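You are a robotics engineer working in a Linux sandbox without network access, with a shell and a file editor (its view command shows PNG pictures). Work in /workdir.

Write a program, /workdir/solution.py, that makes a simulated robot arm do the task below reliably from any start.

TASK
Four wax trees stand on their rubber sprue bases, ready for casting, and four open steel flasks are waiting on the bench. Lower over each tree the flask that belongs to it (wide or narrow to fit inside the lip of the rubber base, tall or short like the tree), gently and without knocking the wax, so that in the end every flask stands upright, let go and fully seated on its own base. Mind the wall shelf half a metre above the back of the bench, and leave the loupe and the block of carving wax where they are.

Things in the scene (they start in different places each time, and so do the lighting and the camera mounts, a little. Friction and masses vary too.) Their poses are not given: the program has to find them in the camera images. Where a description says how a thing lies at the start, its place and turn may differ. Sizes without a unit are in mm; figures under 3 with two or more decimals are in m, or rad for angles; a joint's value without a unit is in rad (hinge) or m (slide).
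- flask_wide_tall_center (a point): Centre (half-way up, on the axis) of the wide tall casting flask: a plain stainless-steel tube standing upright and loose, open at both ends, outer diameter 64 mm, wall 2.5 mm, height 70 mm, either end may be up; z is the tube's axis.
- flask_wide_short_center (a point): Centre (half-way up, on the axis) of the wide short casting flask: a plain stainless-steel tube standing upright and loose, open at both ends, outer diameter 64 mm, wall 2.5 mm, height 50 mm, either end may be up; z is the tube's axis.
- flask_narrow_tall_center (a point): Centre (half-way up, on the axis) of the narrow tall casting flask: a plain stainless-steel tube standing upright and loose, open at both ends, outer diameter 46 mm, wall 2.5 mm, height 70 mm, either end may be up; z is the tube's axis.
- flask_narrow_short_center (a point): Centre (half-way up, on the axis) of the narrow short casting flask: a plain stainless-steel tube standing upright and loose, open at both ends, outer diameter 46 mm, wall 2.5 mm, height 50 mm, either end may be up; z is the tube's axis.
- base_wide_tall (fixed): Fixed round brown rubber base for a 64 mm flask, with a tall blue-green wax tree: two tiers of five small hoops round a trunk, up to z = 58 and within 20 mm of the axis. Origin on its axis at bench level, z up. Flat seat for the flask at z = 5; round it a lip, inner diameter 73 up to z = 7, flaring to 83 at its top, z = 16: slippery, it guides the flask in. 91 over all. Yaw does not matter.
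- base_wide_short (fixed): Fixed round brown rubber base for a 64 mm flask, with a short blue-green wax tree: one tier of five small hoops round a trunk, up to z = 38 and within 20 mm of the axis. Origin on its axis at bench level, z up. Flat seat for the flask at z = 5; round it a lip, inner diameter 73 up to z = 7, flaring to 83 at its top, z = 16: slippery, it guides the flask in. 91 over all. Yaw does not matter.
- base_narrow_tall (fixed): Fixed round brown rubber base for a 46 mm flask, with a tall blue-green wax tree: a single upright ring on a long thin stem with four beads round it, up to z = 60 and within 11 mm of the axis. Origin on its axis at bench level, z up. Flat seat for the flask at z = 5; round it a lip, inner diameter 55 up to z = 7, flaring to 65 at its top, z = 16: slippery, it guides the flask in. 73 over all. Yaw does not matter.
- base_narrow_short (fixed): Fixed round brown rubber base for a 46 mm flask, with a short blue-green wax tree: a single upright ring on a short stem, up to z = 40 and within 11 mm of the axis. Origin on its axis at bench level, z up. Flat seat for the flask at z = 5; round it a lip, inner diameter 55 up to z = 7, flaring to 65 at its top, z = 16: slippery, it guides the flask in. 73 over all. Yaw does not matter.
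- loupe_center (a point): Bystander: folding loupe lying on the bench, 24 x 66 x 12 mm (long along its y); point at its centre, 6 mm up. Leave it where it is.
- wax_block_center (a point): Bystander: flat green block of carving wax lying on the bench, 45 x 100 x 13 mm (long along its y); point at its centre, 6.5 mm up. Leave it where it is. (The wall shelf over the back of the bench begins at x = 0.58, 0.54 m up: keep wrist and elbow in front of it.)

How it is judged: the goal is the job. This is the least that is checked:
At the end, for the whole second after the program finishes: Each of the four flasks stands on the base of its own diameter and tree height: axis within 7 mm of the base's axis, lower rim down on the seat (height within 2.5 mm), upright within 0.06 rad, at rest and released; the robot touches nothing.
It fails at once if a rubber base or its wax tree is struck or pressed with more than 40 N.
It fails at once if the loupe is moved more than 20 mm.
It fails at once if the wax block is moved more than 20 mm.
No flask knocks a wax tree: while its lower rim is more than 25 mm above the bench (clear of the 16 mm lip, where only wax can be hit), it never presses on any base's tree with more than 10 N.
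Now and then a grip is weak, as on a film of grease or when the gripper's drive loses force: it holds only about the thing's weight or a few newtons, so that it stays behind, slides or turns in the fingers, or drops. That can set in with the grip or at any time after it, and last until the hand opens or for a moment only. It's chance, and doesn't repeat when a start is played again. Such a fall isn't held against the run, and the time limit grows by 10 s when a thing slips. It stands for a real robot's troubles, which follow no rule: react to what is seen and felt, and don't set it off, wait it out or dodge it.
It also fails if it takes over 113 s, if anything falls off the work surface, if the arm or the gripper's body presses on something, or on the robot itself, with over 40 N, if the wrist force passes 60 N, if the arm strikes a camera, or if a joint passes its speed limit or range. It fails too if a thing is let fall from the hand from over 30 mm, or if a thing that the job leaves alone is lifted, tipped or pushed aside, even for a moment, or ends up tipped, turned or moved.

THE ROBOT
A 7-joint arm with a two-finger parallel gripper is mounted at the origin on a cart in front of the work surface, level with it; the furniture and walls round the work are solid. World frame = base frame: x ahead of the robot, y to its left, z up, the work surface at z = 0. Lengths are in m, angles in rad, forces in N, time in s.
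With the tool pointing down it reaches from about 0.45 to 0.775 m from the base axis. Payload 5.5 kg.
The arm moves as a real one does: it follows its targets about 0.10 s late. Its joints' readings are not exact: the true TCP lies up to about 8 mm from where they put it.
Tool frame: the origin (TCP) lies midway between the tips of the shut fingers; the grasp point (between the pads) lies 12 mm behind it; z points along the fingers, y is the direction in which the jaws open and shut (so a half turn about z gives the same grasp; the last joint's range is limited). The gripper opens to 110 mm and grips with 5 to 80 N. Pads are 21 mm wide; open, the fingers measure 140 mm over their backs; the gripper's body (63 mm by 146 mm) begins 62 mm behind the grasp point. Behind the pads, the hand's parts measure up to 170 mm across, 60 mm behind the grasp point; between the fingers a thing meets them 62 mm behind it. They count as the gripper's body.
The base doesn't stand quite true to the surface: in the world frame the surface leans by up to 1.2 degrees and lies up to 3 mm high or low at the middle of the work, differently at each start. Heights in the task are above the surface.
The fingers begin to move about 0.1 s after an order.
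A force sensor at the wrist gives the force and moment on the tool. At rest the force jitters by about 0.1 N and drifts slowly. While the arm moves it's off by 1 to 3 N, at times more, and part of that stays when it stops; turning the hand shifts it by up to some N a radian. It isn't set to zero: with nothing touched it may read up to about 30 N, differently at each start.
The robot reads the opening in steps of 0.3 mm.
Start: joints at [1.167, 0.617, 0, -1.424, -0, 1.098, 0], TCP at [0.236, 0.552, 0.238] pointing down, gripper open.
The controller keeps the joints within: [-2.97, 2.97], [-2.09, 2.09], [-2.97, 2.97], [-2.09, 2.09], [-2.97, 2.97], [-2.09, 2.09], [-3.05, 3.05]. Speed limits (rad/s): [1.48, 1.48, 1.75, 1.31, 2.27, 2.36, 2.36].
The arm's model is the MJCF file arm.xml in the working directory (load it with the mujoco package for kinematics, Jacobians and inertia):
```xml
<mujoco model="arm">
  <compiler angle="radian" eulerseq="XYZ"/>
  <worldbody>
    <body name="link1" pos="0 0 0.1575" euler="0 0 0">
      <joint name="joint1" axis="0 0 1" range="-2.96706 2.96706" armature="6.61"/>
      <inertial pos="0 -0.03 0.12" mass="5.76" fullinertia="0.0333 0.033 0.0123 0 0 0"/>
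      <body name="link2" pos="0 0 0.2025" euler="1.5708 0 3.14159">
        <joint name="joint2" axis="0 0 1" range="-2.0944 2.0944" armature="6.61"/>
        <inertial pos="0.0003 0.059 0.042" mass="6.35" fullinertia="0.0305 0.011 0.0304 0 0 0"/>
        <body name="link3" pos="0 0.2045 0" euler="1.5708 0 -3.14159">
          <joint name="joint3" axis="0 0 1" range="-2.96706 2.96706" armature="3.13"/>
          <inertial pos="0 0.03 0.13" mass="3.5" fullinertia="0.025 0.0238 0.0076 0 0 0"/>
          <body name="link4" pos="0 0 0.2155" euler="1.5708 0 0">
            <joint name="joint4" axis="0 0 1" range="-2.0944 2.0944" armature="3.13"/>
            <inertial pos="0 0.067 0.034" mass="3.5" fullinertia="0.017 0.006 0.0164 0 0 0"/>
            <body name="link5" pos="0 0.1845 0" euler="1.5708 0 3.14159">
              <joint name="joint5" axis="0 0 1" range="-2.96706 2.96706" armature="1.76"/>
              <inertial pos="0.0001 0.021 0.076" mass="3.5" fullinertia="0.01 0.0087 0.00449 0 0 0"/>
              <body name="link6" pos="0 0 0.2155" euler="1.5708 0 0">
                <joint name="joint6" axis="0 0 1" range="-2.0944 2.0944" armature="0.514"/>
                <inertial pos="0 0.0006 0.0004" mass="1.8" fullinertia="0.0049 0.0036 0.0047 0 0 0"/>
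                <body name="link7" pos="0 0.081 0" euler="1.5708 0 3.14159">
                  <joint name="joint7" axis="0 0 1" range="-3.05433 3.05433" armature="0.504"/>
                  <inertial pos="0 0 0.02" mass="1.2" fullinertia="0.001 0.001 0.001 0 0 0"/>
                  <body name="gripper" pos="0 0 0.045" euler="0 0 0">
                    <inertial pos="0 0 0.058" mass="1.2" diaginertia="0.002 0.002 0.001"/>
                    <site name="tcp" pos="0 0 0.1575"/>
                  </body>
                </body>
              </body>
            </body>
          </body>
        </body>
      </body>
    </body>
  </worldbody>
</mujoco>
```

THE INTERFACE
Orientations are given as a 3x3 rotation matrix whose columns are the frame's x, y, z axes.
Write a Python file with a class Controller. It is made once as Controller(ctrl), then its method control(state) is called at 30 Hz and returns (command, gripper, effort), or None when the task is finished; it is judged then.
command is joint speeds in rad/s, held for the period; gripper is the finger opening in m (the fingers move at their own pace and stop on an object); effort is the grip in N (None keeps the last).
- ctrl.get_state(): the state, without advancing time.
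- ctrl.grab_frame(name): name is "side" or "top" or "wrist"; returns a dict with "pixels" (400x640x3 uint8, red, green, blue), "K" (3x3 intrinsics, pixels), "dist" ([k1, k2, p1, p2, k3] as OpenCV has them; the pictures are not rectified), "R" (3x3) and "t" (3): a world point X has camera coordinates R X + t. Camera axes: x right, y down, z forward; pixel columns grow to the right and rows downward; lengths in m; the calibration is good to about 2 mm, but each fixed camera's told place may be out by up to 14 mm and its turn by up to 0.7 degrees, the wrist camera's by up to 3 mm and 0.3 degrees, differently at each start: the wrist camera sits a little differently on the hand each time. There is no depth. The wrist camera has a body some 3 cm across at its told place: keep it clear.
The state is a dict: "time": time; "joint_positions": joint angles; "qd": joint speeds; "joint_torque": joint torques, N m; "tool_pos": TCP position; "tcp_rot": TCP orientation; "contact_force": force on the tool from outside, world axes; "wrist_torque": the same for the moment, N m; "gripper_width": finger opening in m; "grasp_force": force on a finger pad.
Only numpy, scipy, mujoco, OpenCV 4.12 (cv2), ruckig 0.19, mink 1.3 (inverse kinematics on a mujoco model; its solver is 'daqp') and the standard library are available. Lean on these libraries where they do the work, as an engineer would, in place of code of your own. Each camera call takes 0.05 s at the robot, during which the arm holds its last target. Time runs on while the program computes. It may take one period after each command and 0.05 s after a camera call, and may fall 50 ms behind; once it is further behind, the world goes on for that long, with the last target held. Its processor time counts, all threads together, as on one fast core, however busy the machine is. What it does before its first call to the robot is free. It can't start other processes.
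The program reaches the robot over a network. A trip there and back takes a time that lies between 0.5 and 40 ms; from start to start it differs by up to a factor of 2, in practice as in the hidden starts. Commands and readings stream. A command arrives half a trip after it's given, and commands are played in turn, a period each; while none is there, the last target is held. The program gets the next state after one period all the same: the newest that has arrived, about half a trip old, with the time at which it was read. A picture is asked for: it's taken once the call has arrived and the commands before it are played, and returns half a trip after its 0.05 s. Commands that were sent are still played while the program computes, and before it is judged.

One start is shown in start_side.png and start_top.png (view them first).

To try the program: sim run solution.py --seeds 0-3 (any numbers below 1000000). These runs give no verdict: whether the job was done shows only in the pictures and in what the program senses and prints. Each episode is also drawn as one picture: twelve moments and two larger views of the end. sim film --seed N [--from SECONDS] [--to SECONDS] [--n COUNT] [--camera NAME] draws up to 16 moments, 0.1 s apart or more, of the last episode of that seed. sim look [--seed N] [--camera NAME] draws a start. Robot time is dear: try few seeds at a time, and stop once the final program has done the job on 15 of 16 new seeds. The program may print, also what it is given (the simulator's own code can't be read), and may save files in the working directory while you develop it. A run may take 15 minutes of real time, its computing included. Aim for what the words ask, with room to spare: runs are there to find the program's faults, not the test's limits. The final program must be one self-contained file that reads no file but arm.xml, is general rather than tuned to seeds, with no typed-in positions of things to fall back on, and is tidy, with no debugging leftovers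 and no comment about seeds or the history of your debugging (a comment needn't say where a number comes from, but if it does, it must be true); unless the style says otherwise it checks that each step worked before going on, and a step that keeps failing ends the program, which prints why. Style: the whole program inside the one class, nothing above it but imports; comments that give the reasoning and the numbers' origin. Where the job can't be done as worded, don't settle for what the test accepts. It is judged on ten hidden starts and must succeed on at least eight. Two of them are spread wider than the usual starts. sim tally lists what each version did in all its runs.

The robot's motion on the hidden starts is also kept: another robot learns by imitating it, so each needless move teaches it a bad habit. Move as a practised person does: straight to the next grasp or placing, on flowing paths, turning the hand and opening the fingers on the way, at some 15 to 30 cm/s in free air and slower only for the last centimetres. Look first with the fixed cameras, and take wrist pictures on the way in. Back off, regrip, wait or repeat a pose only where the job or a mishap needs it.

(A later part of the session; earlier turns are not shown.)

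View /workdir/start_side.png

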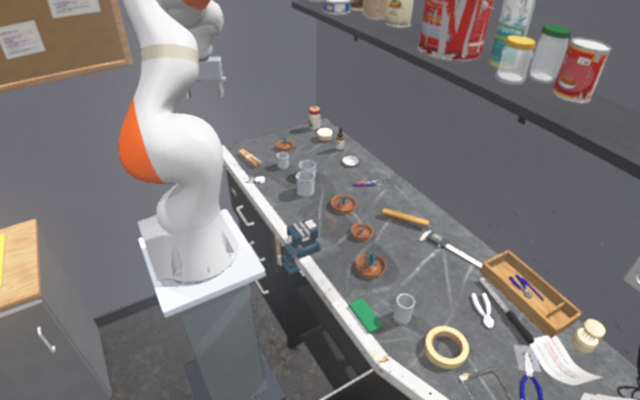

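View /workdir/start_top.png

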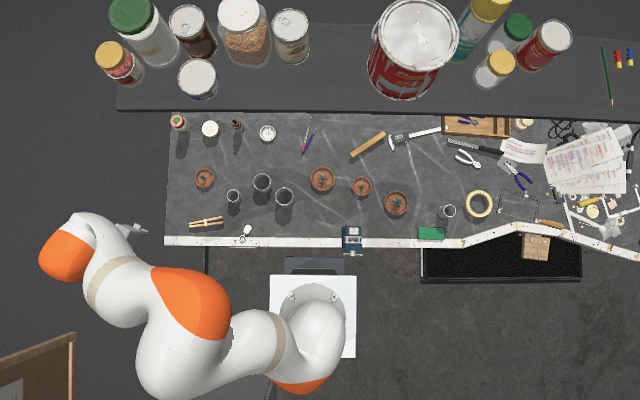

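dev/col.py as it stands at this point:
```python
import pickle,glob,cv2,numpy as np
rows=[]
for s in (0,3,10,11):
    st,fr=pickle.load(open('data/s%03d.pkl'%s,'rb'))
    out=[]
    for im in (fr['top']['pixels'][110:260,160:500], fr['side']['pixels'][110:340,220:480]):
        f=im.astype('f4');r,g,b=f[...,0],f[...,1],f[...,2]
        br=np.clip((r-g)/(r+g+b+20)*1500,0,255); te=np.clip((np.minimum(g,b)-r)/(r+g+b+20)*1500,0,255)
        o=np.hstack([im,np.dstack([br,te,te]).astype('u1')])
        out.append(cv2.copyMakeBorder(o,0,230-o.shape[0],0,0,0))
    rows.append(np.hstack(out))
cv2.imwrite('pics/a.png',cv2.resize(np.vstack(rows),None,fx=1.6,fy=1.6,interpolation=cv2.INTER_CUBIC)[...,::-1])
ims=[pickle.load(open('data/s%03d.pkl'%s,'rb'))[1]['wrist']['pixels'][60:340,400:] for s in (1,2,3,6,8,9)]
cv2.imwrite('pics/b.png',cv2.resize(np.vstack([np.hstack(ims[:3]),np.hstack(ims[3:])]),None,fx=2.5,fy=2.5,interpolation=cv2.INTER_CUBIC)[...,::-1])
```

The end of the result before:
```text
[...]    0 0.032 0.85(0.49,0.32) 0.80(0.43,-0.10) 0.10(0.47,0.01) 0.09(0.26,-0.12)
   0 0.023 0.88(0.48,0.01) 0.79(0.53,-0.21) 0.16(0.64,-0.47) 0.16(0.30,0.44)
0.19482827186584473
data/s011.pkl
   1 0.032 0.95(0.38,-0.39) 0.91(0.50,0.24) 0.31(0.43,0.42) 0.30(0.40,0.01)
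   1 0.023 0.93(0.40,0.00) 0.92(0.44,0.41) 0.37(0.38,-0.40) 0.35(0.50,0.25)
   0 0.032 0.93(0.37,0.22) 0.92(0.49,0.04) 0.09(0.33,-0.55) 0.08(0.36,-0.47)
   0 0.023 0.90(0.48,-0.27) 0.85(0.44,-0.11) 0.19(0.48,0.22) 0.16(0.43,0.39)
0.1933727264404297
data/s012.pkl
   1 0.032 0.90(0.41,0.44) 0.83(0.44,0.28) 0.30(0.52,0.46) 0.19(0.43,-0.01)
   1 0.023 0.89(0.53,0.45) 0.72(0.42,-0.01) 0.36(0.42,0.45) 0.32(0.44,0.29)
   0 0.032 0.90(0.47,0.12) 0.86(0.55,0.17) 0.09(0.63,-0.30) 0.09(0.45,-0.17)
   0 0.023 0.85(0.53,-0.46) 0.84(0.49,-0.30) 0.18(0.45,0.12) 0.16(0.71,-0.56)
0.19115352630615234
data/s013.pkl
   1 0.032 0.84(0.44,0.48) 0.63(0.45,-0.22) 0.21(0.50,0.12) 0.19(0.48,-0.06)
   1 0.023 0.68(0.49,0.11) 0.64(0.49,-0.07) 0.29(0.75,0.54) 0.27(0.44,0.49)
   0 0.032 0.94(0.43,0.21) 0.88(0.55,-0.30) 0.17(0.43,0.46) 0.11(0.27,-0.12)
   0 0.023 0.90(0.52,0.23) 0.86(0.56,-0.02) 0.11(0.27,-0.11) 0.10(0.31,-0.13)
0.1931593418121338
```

```bash
cd /workdir; (sed '/^if __name__/,$d' dev/per.py; cat <<'E'
import mink, mujoco, ruckig, pickle, time
class Controller(P):
    DT=1/30
    def __init__(s,ctrl):
        s.ctrl=ctrl
        s.model=mujoco.MjModel.from_xml_path('arm.xml')
        s.conf=mink.Configuration(s.model)
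        s.task=mink.FrameTask('tcp','site',1.0,0.5)
        s.post=mink.PostureTask(s.model,cost=[0,0,0.05,0,0,0,0]); s.post.set_target(np.zeros(7))
        s.st=ctrl.get_state(); s.q=np.array(s.st['joint_positions']); s.conf.update(s.q)
        s.log=[];s.frames=[]
        s.prog=s.run();s.w=0.09
    def pic(s,n,tag):
        f=s.ctrl.grab_frame(n);s.frames.append((n,tag,len(s.log),f));return f
    def go(s,tgt,snap=None):
        s.inp.target_position=list(tgt)
        while True:
            r=s.otg.update(s.inp,s.out);s.out.pass_to_input(s.inp)
            x=np.array(s.out.new_position)
            R=Rotation.from_euler('z',x[3]).as_matrix()@np.diag([1,-1,-1.])
            s.task.set_target(mink.SE3.from_rotation_and_translation(mink.SO3.from_matrix(R),x[:3]))
            t=time.process_time()
            for k in range(2):
                s.conf.integrate_inplace(mink.solve_ik(s.conf,[s.task,s.post],s.DT,'daqp',1e-6),s.DT)
            v=(s.conf.q-s.q)/s.DT; s.q=s.conf.q.copy(); s.x=x; s.cpu=time.process_time()-t
            yield v
            if snap and np.linalg.norm(x[:2]-tgt[:2])<0.05:
                s.pic('wrist',snap);snap=None
            if r==ruckig.Result.Finished:return
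    def run(s):
        v=s._view(s.pic('top','start'));s.pic('side','start');s.pic('wrist','start')
        objs=[]
        for base in (1,0):
            for R in s.RADIUS:
                g,sc=s._ring_scores(v,[0.5,0,0.016 if base else 0.06],0.27,0.68,0.002,R+s.LIP_OUT if base else R-s.WALL/2,base,0.004 if base else 0.006)
                for k in range(2):
                    i=np.unravel_index(sc.argmax(),sc.shape);objs.append((g[i],base,R))
                    sc[np.linalg.norm(g-g[i],axis=-1)<0.04]=-1
        objs.sort(key=lambda o:-o[0][1]); s.objs=objs
        s.otg=ruckig.Ruckig(4,s.DT);s.inp=ruckig.InputParameter(4);s.out=ruckig.OutputParameter(4)
        R=s.st['tcp_rot']; yaw=np.arctan2(R[1,0],R[0,0])
        s.x=np.array([*s.st['tool_pos'],yaw])
        s.inp.current_position=list(s.x);s.inp.max_velocity=[.27,.27,.27,1.5];s.inp.max_acceleration=[.9,.9,.9,4];s.inp.max_jerk=[6,6,6,30]
        s.inp.synchronization=ruckig.Synchronization.Phase
        for k,(p,b,R) in enumerate(objs):
            yield from s.go(np.array([p[0],p[1],0.14 if b else 0.12,-np.pi+(0.9,0.5,0,0.5,0,-0.8,-1.2,-0.6)[k]]),('move',k))
            for _ in range(16): yield np.zeros(7)
            s.pic('wrist',('still',k))
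        s.w=0.0
        for _ in range(45): yield np.zeros(7)
        s.pic('wrist',('shut',k))
    def control(s,st):
        s.st=st
        v=next(s.prog,None)
        if v is None:
            pickle.dump((s.log,s.frames,s.objs),open('data/explore.pkl','wb'));print(s.cpu);return None
        s.log.append((st,s.q.copy(),s.x.copy(),s.w))
        return v,s.w,30.
E
) > dev/explore.py; sim run dev/explore.py --seeds 2
cat > dev/ex.py <<'E'
import pickle,cv2,numpy as np
np.set_printoptions(precision=4,suppress=True,linewidth=200)
log,fr,objs=pickle.load(open('data/explore.pkl','rb'))
W=[f for f in fr if f[0]=='wrist' and f[1][0] in('still','shut')]
ims=[f[3]['pixels'] for f in W]
cv2.imwrite('pics/a.png',np.vstack([np.hstack(ims[i:i+3]) for i in (0,3,6)])[...,::-1])
print([(f[1],f[2]) for f in fr])
for i,(st,q,x,w) in enumerate(log):
    if i<110 or i>len(log)-48: print(i,'%.3f'%st['time'],x[:3],(st['tool_pos']-x[:3])*1000,st['contact_force'],'%.4f %.1f'%(st['gripper_width'],st['grasp_force']))
for f in W:
    st,q,x,w=log[f[2]-1];print((st['tool_pos']-x[:3])*1000,(st['joint_positions']-q)*1000,st['contact_force'])
E
python dev/ex.py
```

View /workdir/pics/a.png

```text
seed 2: ran (17.25 s, 0.07 s of it while the program computed)
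  peaks (forces smoothed over 0.04 s; joint_speed as a share of its limit): {'wrist_N': 5.83, 'joint_speed': 0.56}
  printed:
    0.0
seed 2 drawn, picture: /workdir/pics/film_17_2.png
1 run
[('start', 0), ('start', 0), ('start', 0), (('move', 0), 28), (('still', 0), 56), (('move', 1), 69), (('still', 1), 97), (('move', 2), 112), (('still', 2), 140), (('move', 3), 157), (('still', 3), 185), (('move', 4), 198), (('still', 4), 227), (('move', 5), 247), (('still', 5), 275), (('move', 6), 297), (('still', 6), 325), (('move', 7), 350), (('still', 7), 379), (('shut', 7), 424)]
0 0.000 [0.2358 0.5518 0.2375] [-0.037   0.0162  0.0155] [ -0.382   -3.6822 -14.3624] 0.1105 0.0
1 0.350 [0.236  0.5516 0.2374] [-0.2447  0.116   0.1482] [ -0.3297  -3.7963 -14.3399] 0.1105 0.0
2 0.383 [0.2367 0.5513 0.2371] [-0.9606  0.4353  0.4348] [ -0.622   -3.8467 -14.3099] 0.1105 0.0
3 0.417 [0.2381 0.5507 0.2365] [-2.2871  1.0159  0.994 ] [ -0.3959  -3.686  -14.4704] 0.1105 0.0
4 0.450 [0.2403 0.5497 0.2356] [-4.5076  1.9998  1.9331] [ -0.59    -3.5046 -14.3253] 0.1105 0.0
5 0.483 [0.2436 0.5483 0.2342] [-7.5052  3.3611  3.2546] [ -0.9636  -3.2515 -14.1174] 0.1058 0.0
6 0.517 [0.2478 0.5465 0.2324] [-11.2082   4.9725   4.7162] [ -1.5679  -3.4618 -14.1314] 0.0980 0.0
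7 0.550 [0.2531 0.5442 0.2302] [-15.4063   6.8236   6.4779] [ -1.7583  -2.8735 -13.3324] 0.0939 0.0
8 0.583 [0.2593 0.5414 0.2276] [-19.9155   8.825    8.3611] [ -1.8622  -2.7513 -13.3632] 0.0920 0.0
9 0.617 [0.2666 0.5383 0.2246] [-24.5134  10.823   10.2759] [ -2.8423  -2.4656 -13.6834] 0.0911 0.0
10 0.650 [0.2745 0.5348 0.2212] [-28.9238  12.828   12.1597] [ -3.2125  -2.0925 -13.3   ] 0.0904 0.0
11 0.683 [0.2831 0.531  0.2176] [-32.9472  14.6099  13.8499] [ -2.238   -2.6265 -12.9225] 0.0901 0.0
12 0.717 [0.292  0.5271 0.2139] [-36.354   16.1564  15.3092] [ -1.9969  -2.6629 -12.7648] 0.0901 0.0
13 0.750 [0.301  0.5232 0.2101] [-38.8745  17.3124  16.38  ] [ -2.0352  -3.4289 -13.898 ] 0.0901 0.0
14 0.783 [0.31   0.5192 0.2063] [-40.6058  18.0515  17.0732] [ -2.4341  -3.7121 -12.9165] 0.0901 0.0
15 0.817 [0.319  0.5153 0.2026] [-41.6557  18.5356  17.5361] [ -1.3676  -3.2527 -12.1304] 0.0901 0.0
16 0.850 [0.328  0.5114 0.1988] [-42.1975  18.8244  17.8109] [ -0.9505  -3.636  -13.8679] 0.0901 0.0
17 0.883 [0.337  0.5074 0.195 ] [-42.4741  18.9086  17.8996] [  0.3849  -4.2182 -13.1799] 0.0901 0.0
18 0.917 [0.346  0.5035 0.1912] [-42.6341  18.9722  17.8927] [ -0.4896  -4.7907 -14.1351] 0.0901 0.0
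19 0.950 [0.355  0.4995 0.1874] [-42.7039  19.0042  17.96  ] [ -0.7325  -3.8886 -14.0278] 0.0901 0.0
20 0.983 [0.364  0.4956 0.1837] [-42.6869  18.9825  17.991 ] [ -1.3028  -3.4954 -12.6855] 0.0901 0.0
21 1.017 [0.373  0.4916 0.1799] [-42.6639  19.0113  18.0466] [ -0.3045  -3.919  -13.5883] 0.0901 0.0
22 1.050 [0.382  0.4877 0.1761] [-42.6942  19.0215  18.0385] [ -0.4981  -4.4426 -14.0169] 0.0901 0.0
23 1.083 [0.391  0.4838 0.1723] [-42.7349  18.9996  18.0062] [ -0.234   -4.7932 -14.6461] 0.0901 0.0
24 1.117 [0.4    0.4798 0.1686] [-42.7012  19.0161  18.0305] [ -0.0901  -3.8449 -13.6986] 0.0901 0.0
25 1.150 [0.409  0.4759 0.1648] [-42.7312  19.0059  18.04  ] [ -0.8697  -4.6621 -12.8032] 0.0901 0.0
26 1.183 [0.4179 0.472  0.161 ] [-42.6395  19.0083  18.0418] [ -1.7253  -4.9853 -15.0545] 0.0901 0.0
27 1.217 [0.4266 0.4682 0.1574] [-42.3113  18.8255  17.8763] [ -1.6468  -5.1158 -14.1548] 0.0901 0.0
28 1.250 [0.4348 0.4646 0.154 ] [-41.4941  18.5146  17.562 ] [ -0.8232  -4.5587 -15.0566] 0.0901 0.0
29 1.375 [0.4422 0.4613 0.1508] [-20.4531   8.7416   8.7084] [  4.8236  -7.5105 -17.3082] 0.0901 0.0
30 1.408 [0.4488 0.4584 0.1481] [-24.2487  10.2954  10.2369] [ -0.2912  -6.1402 -15.326 ] 0.0901 0.0
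31 1.442 [0.4544 0.456  0.1457] [-27.0621  11.7576  11.3795] [ -5.1368  -1.7696 -13.2653] 0.0901 0.0
32 1.475 [0.4589 0.454  0.1438] [-27.1107  12.0877  11.3814] [ -3.0637  -2.1195 -14.4311] 0.0901 0.0
33 1.508 [0.4625 0.4524 0.1423] [-24.8415  11.1691  10.4463] [ -0.9535  -3.3895 -14.7516] 0.0901 0.0
34 1.542 [0.465  0.4513 0.1412] [-21.2477   9.548    8.982 ] [  0.0632  -3.4276 -15.8057] 0.0901 0.0
35 1.575 [0.4667 0.4506 0.1406] [-17.1218   7.6224   7.2353] [  0.5385  -3.9438 -14.6884] 0.0901 0.0
36 1.608 [0.4675 0.4502 0.1402] [-12.8499   5.6913   5.572 ] [  1.5968  -4.8511 -14.7773] 0.0901 0.0
37 1.642 [0.4679 0.45   0.14  ] [-9.0091  3.8954  3.8758] [  1.8035  -5.0819 -15.5841] 0.0901 0.0
38 1.675 [0.468 0.45  0.14 ] [-5.8608  2.429   2.5154] [  1.436   -4.8561 -15.3723] 0.0901 0.0
39 1.708 [0.468 0.45  0.14 ] [-3.4401  1.3324  1.4653] [  1.386   -5.0356 -15.6285] 0.0901 0.0
40 1.742 [0.468 0.45  0.14 ] [-1.8786  0.6032  0.7965] [  0.4673  -4.9451 -14.9732] 0.0901 0.0
41 1.775 [0.468 0.45  0.14 ] [-0.9066  0.185   0.3548] [  0.1855  -4.7533 -14.7795] 0.0901 0.0
42 1.808 [0.468 0.45  0.14 ] [-0.4133  0.0811  0.1715] [  0.0376  -4.3432 -14.8075] 0.0901 0.0
43 1.842 [0.468 0.45  0.14 ] [-0.1658 -0.043   0.0583] [ -0.3307  -4.1452 -14.5995] 0.0901 0.0
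44 1.875 [0.468 0.45  0.14 ] [-0.0955 -0.0411  0.0347] [ -0.605   -4.3108 -14.389 ] 0.0901 0.0
45 1.908 [0.468 0.45  0.14 ] [ 0.0241 -0.0432  0.0225] [ -0.8591  -4.0501 -14.3157] 0.0901 0.0
46 1.942 [0.468 0.45  0.14 ] [-0.0372 -0.0264  0.0087] [ -0.7789  -4.0743 -14.2928] 0.0901 0.0
47 1.975 [0.468 0.45  0.14 ] [ 0.0165 -0.0643 -0.0387] [ -0.8031  -4.1207 -14.405 ] 0.0901 0.0
48 2.008 [0.468 0.45  0.14 ] [ 0.0266 -0.0027  0.0264] [ -0.8157  -4.1178 -14.5175] 0.0901 0.0
49 2.042 [0.468 0.45  0.14 ] [ 0.0259 -0.0246  0.0008] [ -0.7128  -3.9874 -14.4483] 0.0901 0.0
50 2.075 [0.468 0.45  0.14 ] [ 0.0345 -0.0815 -0.0285] [ -0.7779  -4.0117 -14.4491] 0.0901 0.0
51 2.108 [0.468 0.45  0.14 ] [0.0593 0.0174 0.0205] [ -0.6469  -4.2538 -14.5188] 0.0901 0.0
52 2.142 [0.468 0.45  0.14 ] [ 0.0266 -0.0167  0.0228] [ -0.6294  -4.2403 -14.3811] 0.0901 0.0
53 2.175 [0.468 0.45  0.14 ] [ 0.0245 -0.0071  0.0076] [ -0.6822  -4.0169 -14.3485] 0.0901 0.0
54 2.208 [0.468 0.45  0.14 ] [ 0.0559 -0.0335  0.0169] [ -0.8092  -4.0795 -14.4279] 0.0901 0.0
55 2.242 [0.468 0.45  0.14 ] [ 0.006  -0.0074 -0.0222] [ -0.8019  -4.0183 -14.4788] 0.0901 0.0
56 2.275 [0.468 0.45  0.14 ] [ 0.0813 -0.007   0.0281] [ -0.7779  -4.1675 -14.3704] 0.0901 0.0
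57 2.392 [0.4677 0.4497 0.1397] [0.2845 0.3277 0.312 ] [ -0.6428  -4.0785 -14.4733] 0.0901 0.0
58 2.425 [0.4672 0.449  0.1391] [0.8377 0.9661 0.9349] [ -0.605   -3.9131 -14.399 ] 0.0901 0.0
59 2.458 [0.4666 0.4476 0.1381] [1.3947 2.3411 1.8447] [ -0.5478  -4.0667 -14.243 ] 0.0901 0.0
60 2.492 [0.4661 0.4454 0.1372] [1.9124 4.5229 2.7483] [ -0.498   -3.6863 -14.0839] 0.0901 0.0
61 2.525 [0.4655 0.4421 0.1362] [2.2772 7.5619 3.5697] [ -0.3942  -3.4953 -13.7477] 0.0901 0.0
62 2.558 [0.465  0.4379 0.1352] [ 2.4823 11.1658  4.0279] [ -0.3228  -3.0134 -13.6364] 0.0901 0.0
63 2.592 [0.4644 0.4326 0.1342] [ 2.5768 15.3849  4.3175] [ -0.3385  -2.2978 -13.7679] 0.0901 0.0
64 2.625 [0.4638 0.4264 0.1332] [ 2.6132 19.8296  4.4972] [ -0.6041  -2.4303 -13.9364] 0.0901 0.0
65 2.658 [0.4633 0.4195 0.1323] [ 2.6419 24.1398  4.5934] [ -1.2287  -1.7455 -14.9113] 0.0901 0.0
66 2.692 [0.4627 0.4121 0.1313] [ 2.6593 28.0267  4.6299] [ -1.076   -2.1385 -14.7481] 0.0901 0.0
67 2.725 [0.4622 0.4044 0.1303] [ 2.5813 31.3032  4.648 ] [  0.0061  -1.1477 -15.2582] 0.0901 0.0
68 2.758 [0.4616 0.3966 0.1293] [ 2.6665 33.6199  4.6106] [ -0.554   -1.1503 -15.7702] 0.0901 0.0
69 2.792 [0.461  0.3889 0.1283] [ 2.6935 35.0449  4.6425] [ -0.7738  -2.7323 -16.4528] 0.0901 0.0
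70 2.917 [0.4605 0.3817 0.1274] [ 1.7091 18.982   2.5006] [ -1.3725  -8.3311 -14.9986] 0.0901 0.0
71 2.950 [0.4599 0.375  0.1264] [ 2.078  23.3282  3.2608] [ -0.2187  -4.4751 -14.0603] 0.0901 0.0
72 2.983 [0.4594 0.3692 0.1254] [ 2.3798 26.7281  3.9342] [ -0.7112  -0.0482 -13.5358] 0.0901 0.0
73 3.017 [0.4588 0.3643 0.1244] [ 2.4993 27.4143  4.3267] [ -0.7203  -1.4652 -14.0146] 0.0901 0.0
74 3.050 [0.4583 0.3605 0.1234] [ 2.6042 25.618   4.4791] [ -0.7799  -4.3454 -13.8745] 0.0901 0.0
75 3.083 [0.4577 0.3576 0.1225] [ 2.7286 22.3559  4.5627] [ -0.7548  -4.4034 -14.4166] 0.0901 0.0
76 3.117 [0.4571 0.3557 0.1215] [ 2.7665 18.3214  4.5926] [ -0.6965  -5.335  -14.3286] 0.0901 0.0
77 3.150 [0.4566 0.3547 0.1206] [ 2.8059 14.047   4.4615] [ -0.4487  -6.5105 -13.6628] 0.0901 0.0
78 3.183 [0.4562 0.3542 0.1202] [ 2.6907 10.139   4.0397] [ -0.7948  -6.7826 -14.1257] 0.0901 0.0
79 3.217 [0.456 0.354 0.12 ] [2.3169 6.685  3.2069] [ -1.1577  -7.3154 -14.5978] 0.0901 0.0
80 3.250 [0.456 0.354 0.12 ] [1.7481 4.055  2.2739] [ -1.5372  -6.4059 -14.4152] 0.0901 0.0
81 3.283 [0.456 0.354 0.12 ] [1.1935 2.2825 1.4473] [ -1.1158  -6.0235 -15.2271] 0.0901 0.0
82 3.317 [0.456 0.354 0.12 ] [0.6804 1.1381 0.8159] [ -1.2433  -5.9288 -14.6446] 0.0901 0.0
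83 3.350 [0.456 0.354 0.12 ] [0.4187 0.5312 0.4831] [ -1.0599  -5.437  -14.4022] 0.0901 0.0
84 3.383 [0.456 0.354 0.12 ] [0.2582 0.2463 0.2553] [ -1.3264  -4.8686 -14.3884] 0.0901 0.0
85 3.417 [0.456 0.354 0.12 ] [0.1552 0.0816 0.1353] [ -1.1017  -4.631  -14.5006] 0.0901 0.0
86 3.450 [0.456 0.354 0.12 ] [ 0.1016 -0.0116  0.065 ] [ -1.2677  -4.5027 -14.3545] 0.0901 0.0
87 3.483 [0.456 0.354 0.12 ] [0.0798 0.0066 0.0438] [ -0.9984  -4.308  -14.2914] 0.0901 0.0
88 3.517 [0.456 0.354 0.12 ] [0.0262 0.0137 0.0259] [ -0.8109  -4.3056 -14.2083] 0.0901 0.0
89 3.550 [0.456 0.354 0.12 ] [ 0.0475 -0.0082  0.0212] [ -0.9481  -4.5222 -14.19  ] 0.0901 0.0
90 3.583 [0.456 0.354 0.12 ] [ 0.0221 -0.0131 -0.0113] [ -1.1012  -4.564  -14.3605] 0.0901 0.0
91 3.617 [0.456 0.354 0.12 ] [ 0.0457 -0.02    0.0304] [ -1.0298  -4.3799 -14.1885] 0.0901 0.0
92 3.650 [0.456 0.354 0.12 ] [ 0.0511 -0.0377 -0.0093] [ -1.0236  -4.5102 -14.3426] 0.0901 0.0
93 3.683 [0.456 0.354 0.12 ] [ 0.0667 -0.0462  0.0173] [ -1.0788  -4.5789 -14.1693] 0.0901 0.0
94 3.717 [0.456 0.354 0.12 ] [0.0225 0.0173 0.0199] [ -1.0938  -4.5218 -14.2337] 0.0901 0.0
95 3.750 [0.456 0.354 0.12 ] [ 0.0772 -0.0547  0.0301] [ -1.0749  -4.425  -14.0954] 0.0901 0.0
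96 3.783 [0.456 0.354 0.12 ] [ 0.0383 -0.02    0.0294] [ -1.0583  -4.4263 -14.2934] 0.0901 0.0
97 3.817 [0.456 0.354 0.12 ] [ 0.0741  0.0054 -0.0181] [ -1.0538  -4.5011 -14.2405] 0.0901 0.0
98 3.933 [0.4558 0.3537 0.1203] [ 0.2198  0.2619 -0.2922] [ -1.0009  -4.4481 -14.3355] 0.0901 0.0
99 3.967 [0.4557 0.353  0.1209] [ 0.3643  0.9579 -0.928 ] [ -1.0988  -4.5528 -14.2421] 0.0901 0.0
100 4.000 [0.4555 0.3516 0.1218] [ 0.502   2.3754 -1.7399] [ -0.8329  -4.2032 -14.3055] 0.0901 0.0
101 4.033 [0.4553 0.3494 0.1226] [ 0.67    4.4688 -2.5295] [ -0.6399  -4.1573 -14.67  ] 0.0901 0.0
102 4.067 [0.4552 0.3461 0.1235] [ 0.6697  7.4688 -3.2321] [ -0.4123  -3.9772 -15.0454] 0.0901 0.0
103 4.100 [0.455  0.3419 0.1244] [ 0.7028 11.2075 -3.6454] [ -0.8899  -3.5768 -14.7516] 0.0901 0.0
104 4.133 [0.4549 0.3366 0.1253] [ 0.6738 15.3883 -3.9558] [ -1.3528  -3.0856 -14.6647] 0.0901 0.0
105 4.167 [0.4547 0.3304 0.1261] [ 0.7173 19.8833 -4.0332] [ -2.479   -2.1903 -14.3575] 0.0901 0.0
106 4.200 [0.4545 0.3232 0.127 ] [ 0.7492 24.4156 -4.1356] [ -1.3748  -2.1621 -14.1054] 0.0901 0.0
107 4.233 [0.4544 0.3152 0.1279] [ 0.7199 28.8495 -4.1552] [ -1.3583  -2.1715 -14.3109] 0.0901 0.0
108 4.267 [0.4542 0.3067 0.1287] [ 0.7453 32.8606 -4.1614] [ -0.3806  -1.9199 -14.4015] 0.0901 0.0
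109 4.300 [0.4541 0.2979 0.1296] [ 0.788  36.2343 -4.1299] [ -0.6069  -1.9716 -14.5007] 0.0901 0.0
377 14.192 [ 0.466 -0.476  0.12 ] [-0.0087 -0.0513  0.009 ] [ -2.7649  -4.1476 -14.3131] 0.0901 0.0
378 14.225 [ 0.466 -0.476  0.12 ] [ 0.0199 -0.0055  0.0287] [ -2.6742  -4.3178 -14.3115] 0.0901 0.0
379 14.258 [ 0.466 -0.476  0.12 ] [-0.0213 -0.062   0.0335] [ -2.6567  -4.2578 -14.3441] 0.0901 0.0
380 14.383 [ 0.466 -0.476  0.12 ] [-0.0142 -0.0224 -0.0019] [ -2.7352  -4.2336 -14.3164] 0.0901 0.0
381 14.417 [ 0.466 -0.476  0.12 ] [-0.0319 -0.069   0.0206] [ -2.5696  -4.1712 -14.4451] 0.0901 0.0
382 14.450 [ 0.466 -0.476  0.12 ] [ 0.003  -0.0529  0.0501] [ -2.6113  -4.1657 -14.4062] 0.0901 0.0
383 14.483 [ 0.466 -0.476  0.12 ] [-0.0343 -0.0367 -0.0071] [ -2.8111  -4.1401 -14.3529] 0.0901 0.0
384 14.517 [ 0.466 -0.476  0.12 ] [-0.0018 -0.0438  0.0475] [ -2.7316  -4.2069 -14.475 ] 0.0851 0.0
385 14.550 [ 0.466 -0.476  0.12 ] [-0.0282 -0.0191  0.0023] [ -2.7578  -4.1842 -14.4715] 0.0757 0.0
386 14.583 [ 0.466 -0.476  0.12 ] [-0.0551 -0.0568  0.0075] [ -2.7358  -4.2106 -14.5056] 0.0641 0.0
387 14.617 [ 0.466 -0.476  0.12 ] [-0.0385 -0.0588  0.01  ] [ -2.7718  -4.1279 -14.3369] 0.0512 0.0
388 14.650 [ 0.466 -0.476  0.12 ] [-0.0104 -0.0312  0.0015] [ -2.648   -4.3369 -14.3489] 0.0377 0.0
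389 14.683 [ 0.466 -0.476  0.12 ] [-0.0369 -0.0365 -0.023 ] [ -2.6817  -4.2389 -14.4884] 0.0239 0.0
390 14.717 [ 0.466 -0.476  0.12 ] [ 0.0044 -0.0324  0.0306] [ -2.5505  -4.1865 -14.4457] 0.0122 0.0
391 14.750 [ 0.466 -0.476  0.12 ] [-0.0364 -0.0518  0.0027] [ -2.5697  -4.3196 -14.3516] 0.0060 0.0
392 14.783 [ 0.466 -0.476  0.12 ] [-0.0322 -0.0461  0.0187] [ -2.7344  -4.2359 -14.5099] 0.0031 0.0
393 14.817 [ 0.466 -0.476  0.12 ] [-0.0165 -0.0343  0.007 ] [ -2.7552  -4.2529 -14.3884] 0.0016 0.0
394 14.850 [ 0.466 -0.476  0.12 ] [-0.0482 -0.0246  0.0029] [ -2.7901  -4.213  -14.3945] 0.0006 0.0
395 14.883 [ 0.466 -0.476  0.12 ] [-0.018  -0.058   0.0365] [ -2.8031  -4.1713 -14.5316] 0.0003 0.0
396 14.917 [ 0.466 -0.476  0.12 ] [-0.0297 -0.0139 -0.0326] [ -2.7719  -4.2276 -14.4616] 0.0003 0.0
397 14.950 [ 0.466 -0.476  0.12 ] [-0.0336 -0.0322 -0.0038] [ -2.7074  -4.0367 -14.3776] 0.0003 0.0
398 14.983 [ 0.466 -0.476  0.12 ] [ 0.0254 -0.0628  0.0761] [ -2.785   -4.2243 -14.3311] 0.0003 0.0
399 15.017 [ 0.466 -0.476  0.12 ] [-0.0271 -0.0288  0.0029] [ -2.798   -4.1754 -14.4595] 0.0003 0.0
400 15.050 [ 0.466 -0.476  0.12 ] [-0.0397 -0.0779 -0.0116] [ -2.6204  -4.1251 -14.3802] 0.0003 0.0
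401 15.083 [ 0.466 -0.476  0.12 ] [-0.0125 -0.0483  0.0127] [ -2.843   -4.2227 -14.4065] 0.0003 0.0
402 15.117 [ 0.466 -0.476  0.12 ] [-0.0329 -0.0377  0.0121] [ -2.8157  -4.1682 -14.3711] 0.0003 0.0
403 15.150 [ 0.466 -0.476  0.12 ] [ 0.0017 -0.047   0.0095] [ -2.8035  -4.1165 -14.2425] 0.0003 0.0
404 15.183 [ 0.466 -0.476  0.12 ] [-0.0044 -0.0347  0.0309] [ -2.6529  -4.1344 -14.4537] 0.0003 0.0
405 15.217 [ 0.466 -0.476  0.12 ] [-0.0258 -0.0297  0.0214] [ -2.6815  -4.3208 -14.3551] 0.0003 0.0
406 15.250 [ 0.466 -0.476  0.12 ] [-0.0518 -0.0253 -0.0192] [ -2.6782  -4.2101 -14.47  ] 0.0003 0.0
407 15.283 [ 0.466 -0.476  0.12 ] [ 0.0434 -0.0418  0.0571] [ -2.8506  -4.1425 -14.3305] 0.0003 0.0
408 15.317 [ 0.466 -0.476  0.12 ] [ 0.0305 -0.0146  0.0307] [ -2.7468  -4.1554 -14.3396] 0.0003 0.0
409 15.350 [ 0.466 -0.476  0.12 ] [-0.0347 -0.0468  0.0127] [ -2.9164  -4.1244 -14.586 ] 0.0003 0.0
410 15.383 [ 0.466 -0.476  0.12 ] [-0.0238 -0.0422  0.055 ] [ -2.7478  -4.0521 -14.4662] 0.0003 0.0
411 15.417 [ 0.466 -0.476  0.12 ] [ 0.0094 -0.0297  0.0084] [ -2.7396  -4.2123 -14.4563] 0.0003 0.0
412 15.450 [ 0.466 -0.476  0.12 ] [-0.0214 -0.028  -0.0031] [ -2.6632  -4.2524 -14.288 ] 0.0003 0.0
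413 15.483 [ 0.466 -0.476  0.12 ] [-0.0341 -0.0066 -0.018 ] [ -2.7089  -4.2131 -14.2663] 0.0003 0.0
414 15.517 [ 0.466 -0.476  0.12 ] [-0.031  -0.0304  0.0137] [ -2.7677  -4.272  -14.2487] 0.0003 0.0
415 15.550 [ 0.466 -0.476  0.12 ] [-0.0249 -0.056   0.0309] [ -2.6563  -4.1727 -14.3762] 0.0003 0.0
416 15.583 [ 0.466 -0.476  0.12 ] [-0.0286 -0.0332 -0.0014] [ -2.6902  -4.1723 -14.3515] 0.0003 0.0
417 15.617 [ 0.466 -0.476  0.12 ] [-0.0258 -0.0512  0.0231] [ -2.7597  -4.0566 -14.3455] 0.0003 0.0
418 15.650 [ 0.466 -0.476  0.12 ] [-0.0077 -0.0863  0.0568] [ -2.7209  -4.1062 -14.4319] 0.0003 0.0
419 15.683 [ 0.466 -0.476  0.12 ] [-0.0286 -0.0139 -0.0108] [ -2.6308  -4.1993 -14.3857] 0.0003 0.0
420 15.717 [ 0.466 -0.476  0.12 ] [-0.0133 -0.0836  0.029 ] [ -2.688   -4.3137 -14.3046] 0.0003 0.0
421 15.750 [ 0.466 -0.476  0.12 ] [ 0.0159 -0.0462  0.0517] [ -2.8651  -4.1403 -14.3787] 0.0003 0.0
422 15.783 [ 0.466 -0.476  0.12 ] [-0.0311 -0.0278  0.0065] [ -2.6759  -4.1373 -14.3138] 0.0003 0.0
423 15.817 [ 0.466 -0.476  0.12 ] [-0.0147  0.0032 -0.0172] [ -2.6638  -4.1152 -14.3319] 0.0003 0.0
[ 0.006  -0.0074 -0.0222] [-0.0699  0.0404  0.0212  0.0065  0.091  -0.0117 -0.0469] [ -0.8019  -4.0183 -14.4788]
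[ 0.0383 -0.02    0.0294] [-0.057  -0.0552 -0.0095 -0.0138 -0.0047 -0.0379 -0.0619] [ -1.0583  -4.4263 -14.2934]
[ 0.035  -0.0618 -0.0025] [-0.1013 -0.0017 -0.0604 -0.0174  0.074  -0.0372 -0.0236] [ -1.8804  -4.6221 -14.4746]
[ 0.0343 -0.0244  0.0209] [-0.038  -0.0348 -0.0514  0.0181  0.0675 -0.0267 -0.0031] [ -0.9234  -4.5333 -14.3441]
[ 0.0219 -0.0395  0.0052] [-0.0646 -0.022  -0.0257 -0.0286  0.0358 -0.0892 -0.0151] [ -1.9798  -4.808  -14.3397]
[ 0.0263 -0.0709  0.0211] [-0.0845 -0.0108 -0.0405  0.058  -0.0245 -0.0013 -0.0205] [ -2.9302  -3.8867 -14.2779]
[-0.045  -0.0645  0.0045] [-0.0817 -0.0303 -0.0645 -0.0488  0.0274 -0.031  -0.0255] [ -3.296   -3.3965 -14.1715]
[ 0.0199 -0.0055  0.0287] [ 0.0015 -0.0345  0.0118  0.0116  0.0016 -0.0079  0.0396] [ -2.6742  -4.3178 -14.3115]
[-0.0147  0.0032 -0.0172] [-0.0142 -0.0108 -0.008  -0.078   0.0169 -0.0788 -0.0384] [ -2.6638  -4.1152 -14.3319]
```

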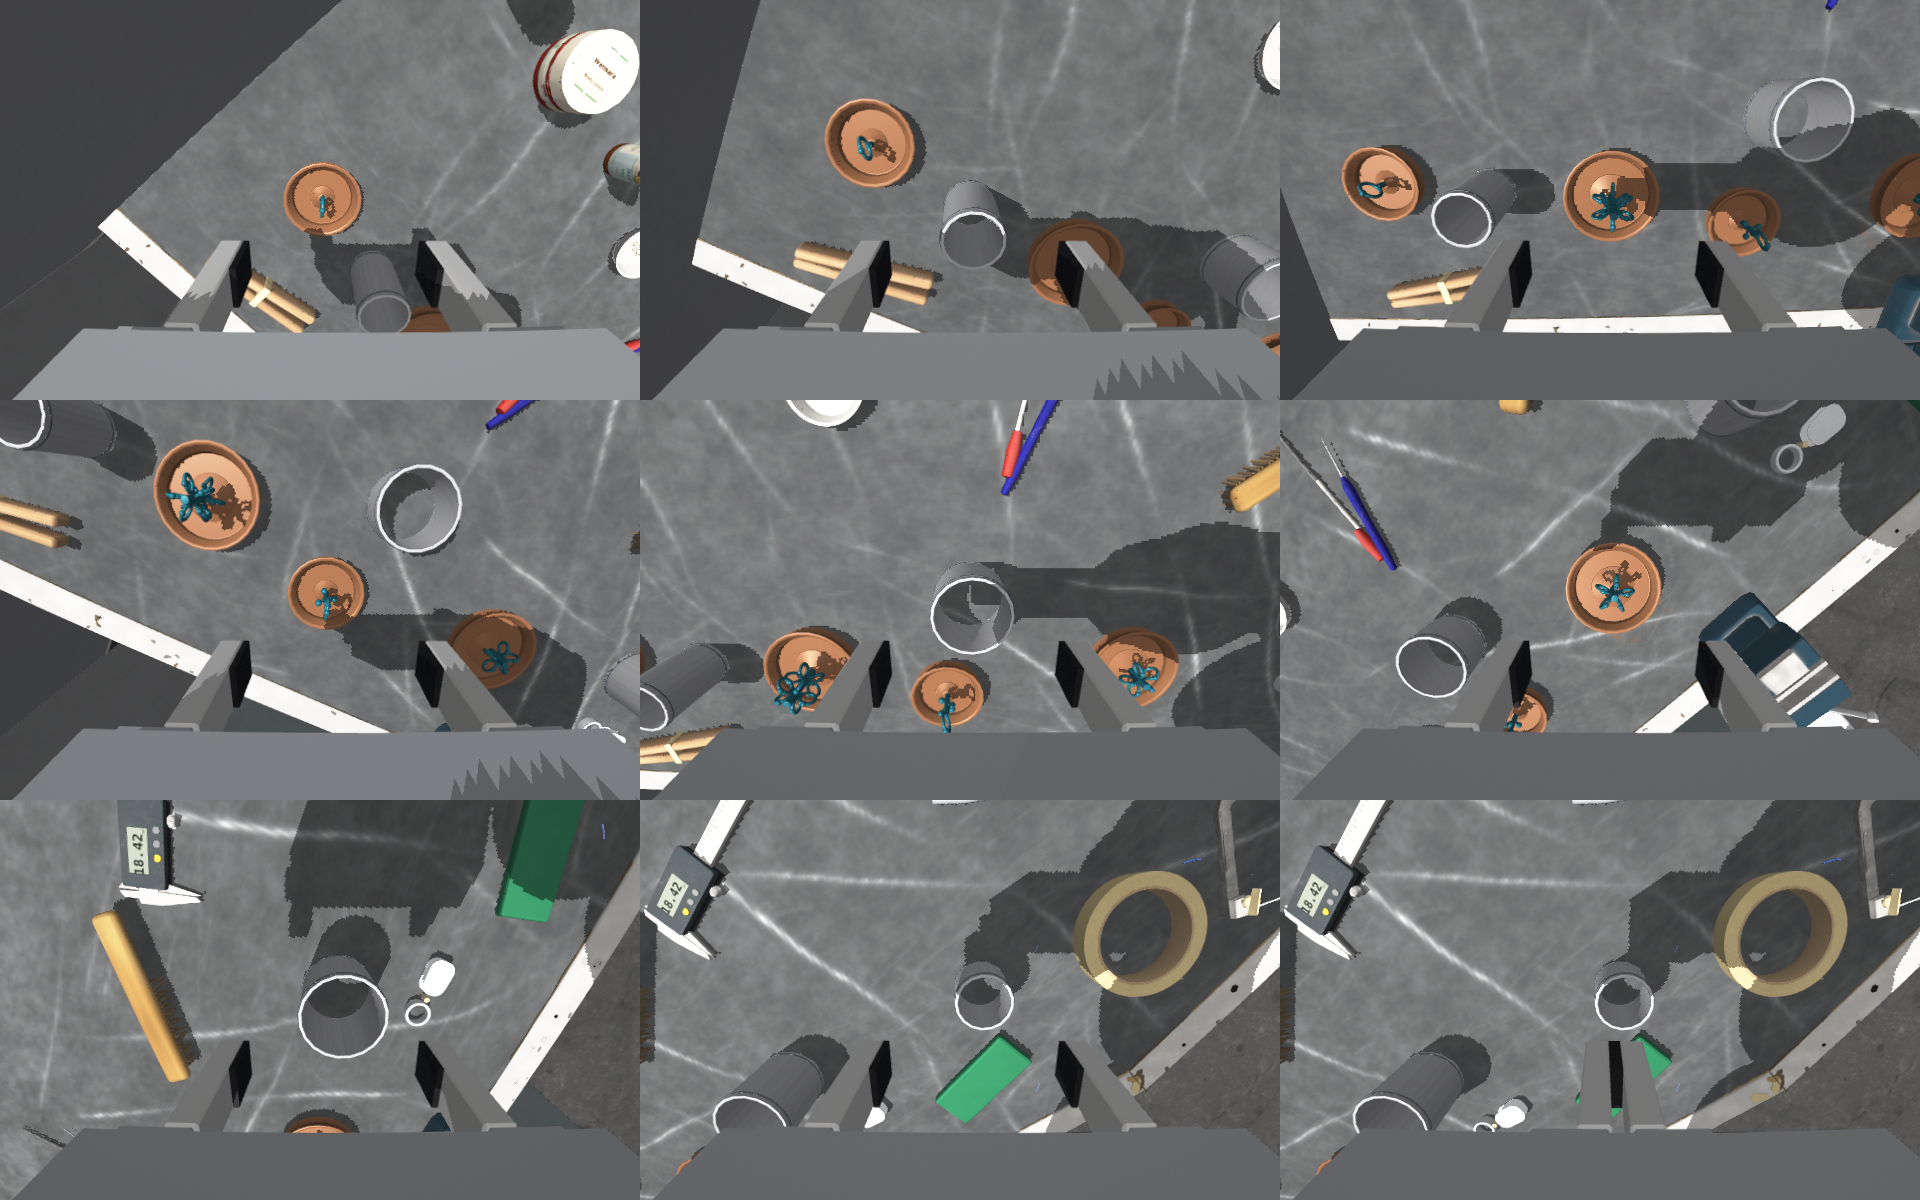

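```bash
cd /workdir; cat > dev/ex2.py <<'E'
import pickle,cv2,numpy as np
log,fr,objs=pickle.load(open('data/explore.pkl','rb'))
D={f[1]:f[3]['pixels'] for f in fr if f[0]=='wrist'}
def c(k,x,y,h=60): return cv2.resize(D[k][y-h:y+h,x-h:x+h],(600,600),interpolation=cv2.INTER_CUBIC)
cv2.imwrite('pics/a.png',np.vstack([np.hstack([c(('still',2),100,185),c(('still',2),330,195),c(('still',3),490,250)]),np.hstack([c(('still',0),380,290),c(('still',4),330,210),c(('move',4),400,220,100)])])[...,::-1])
E
python dev/ex2.py
```

View /workdir/pics/a.png

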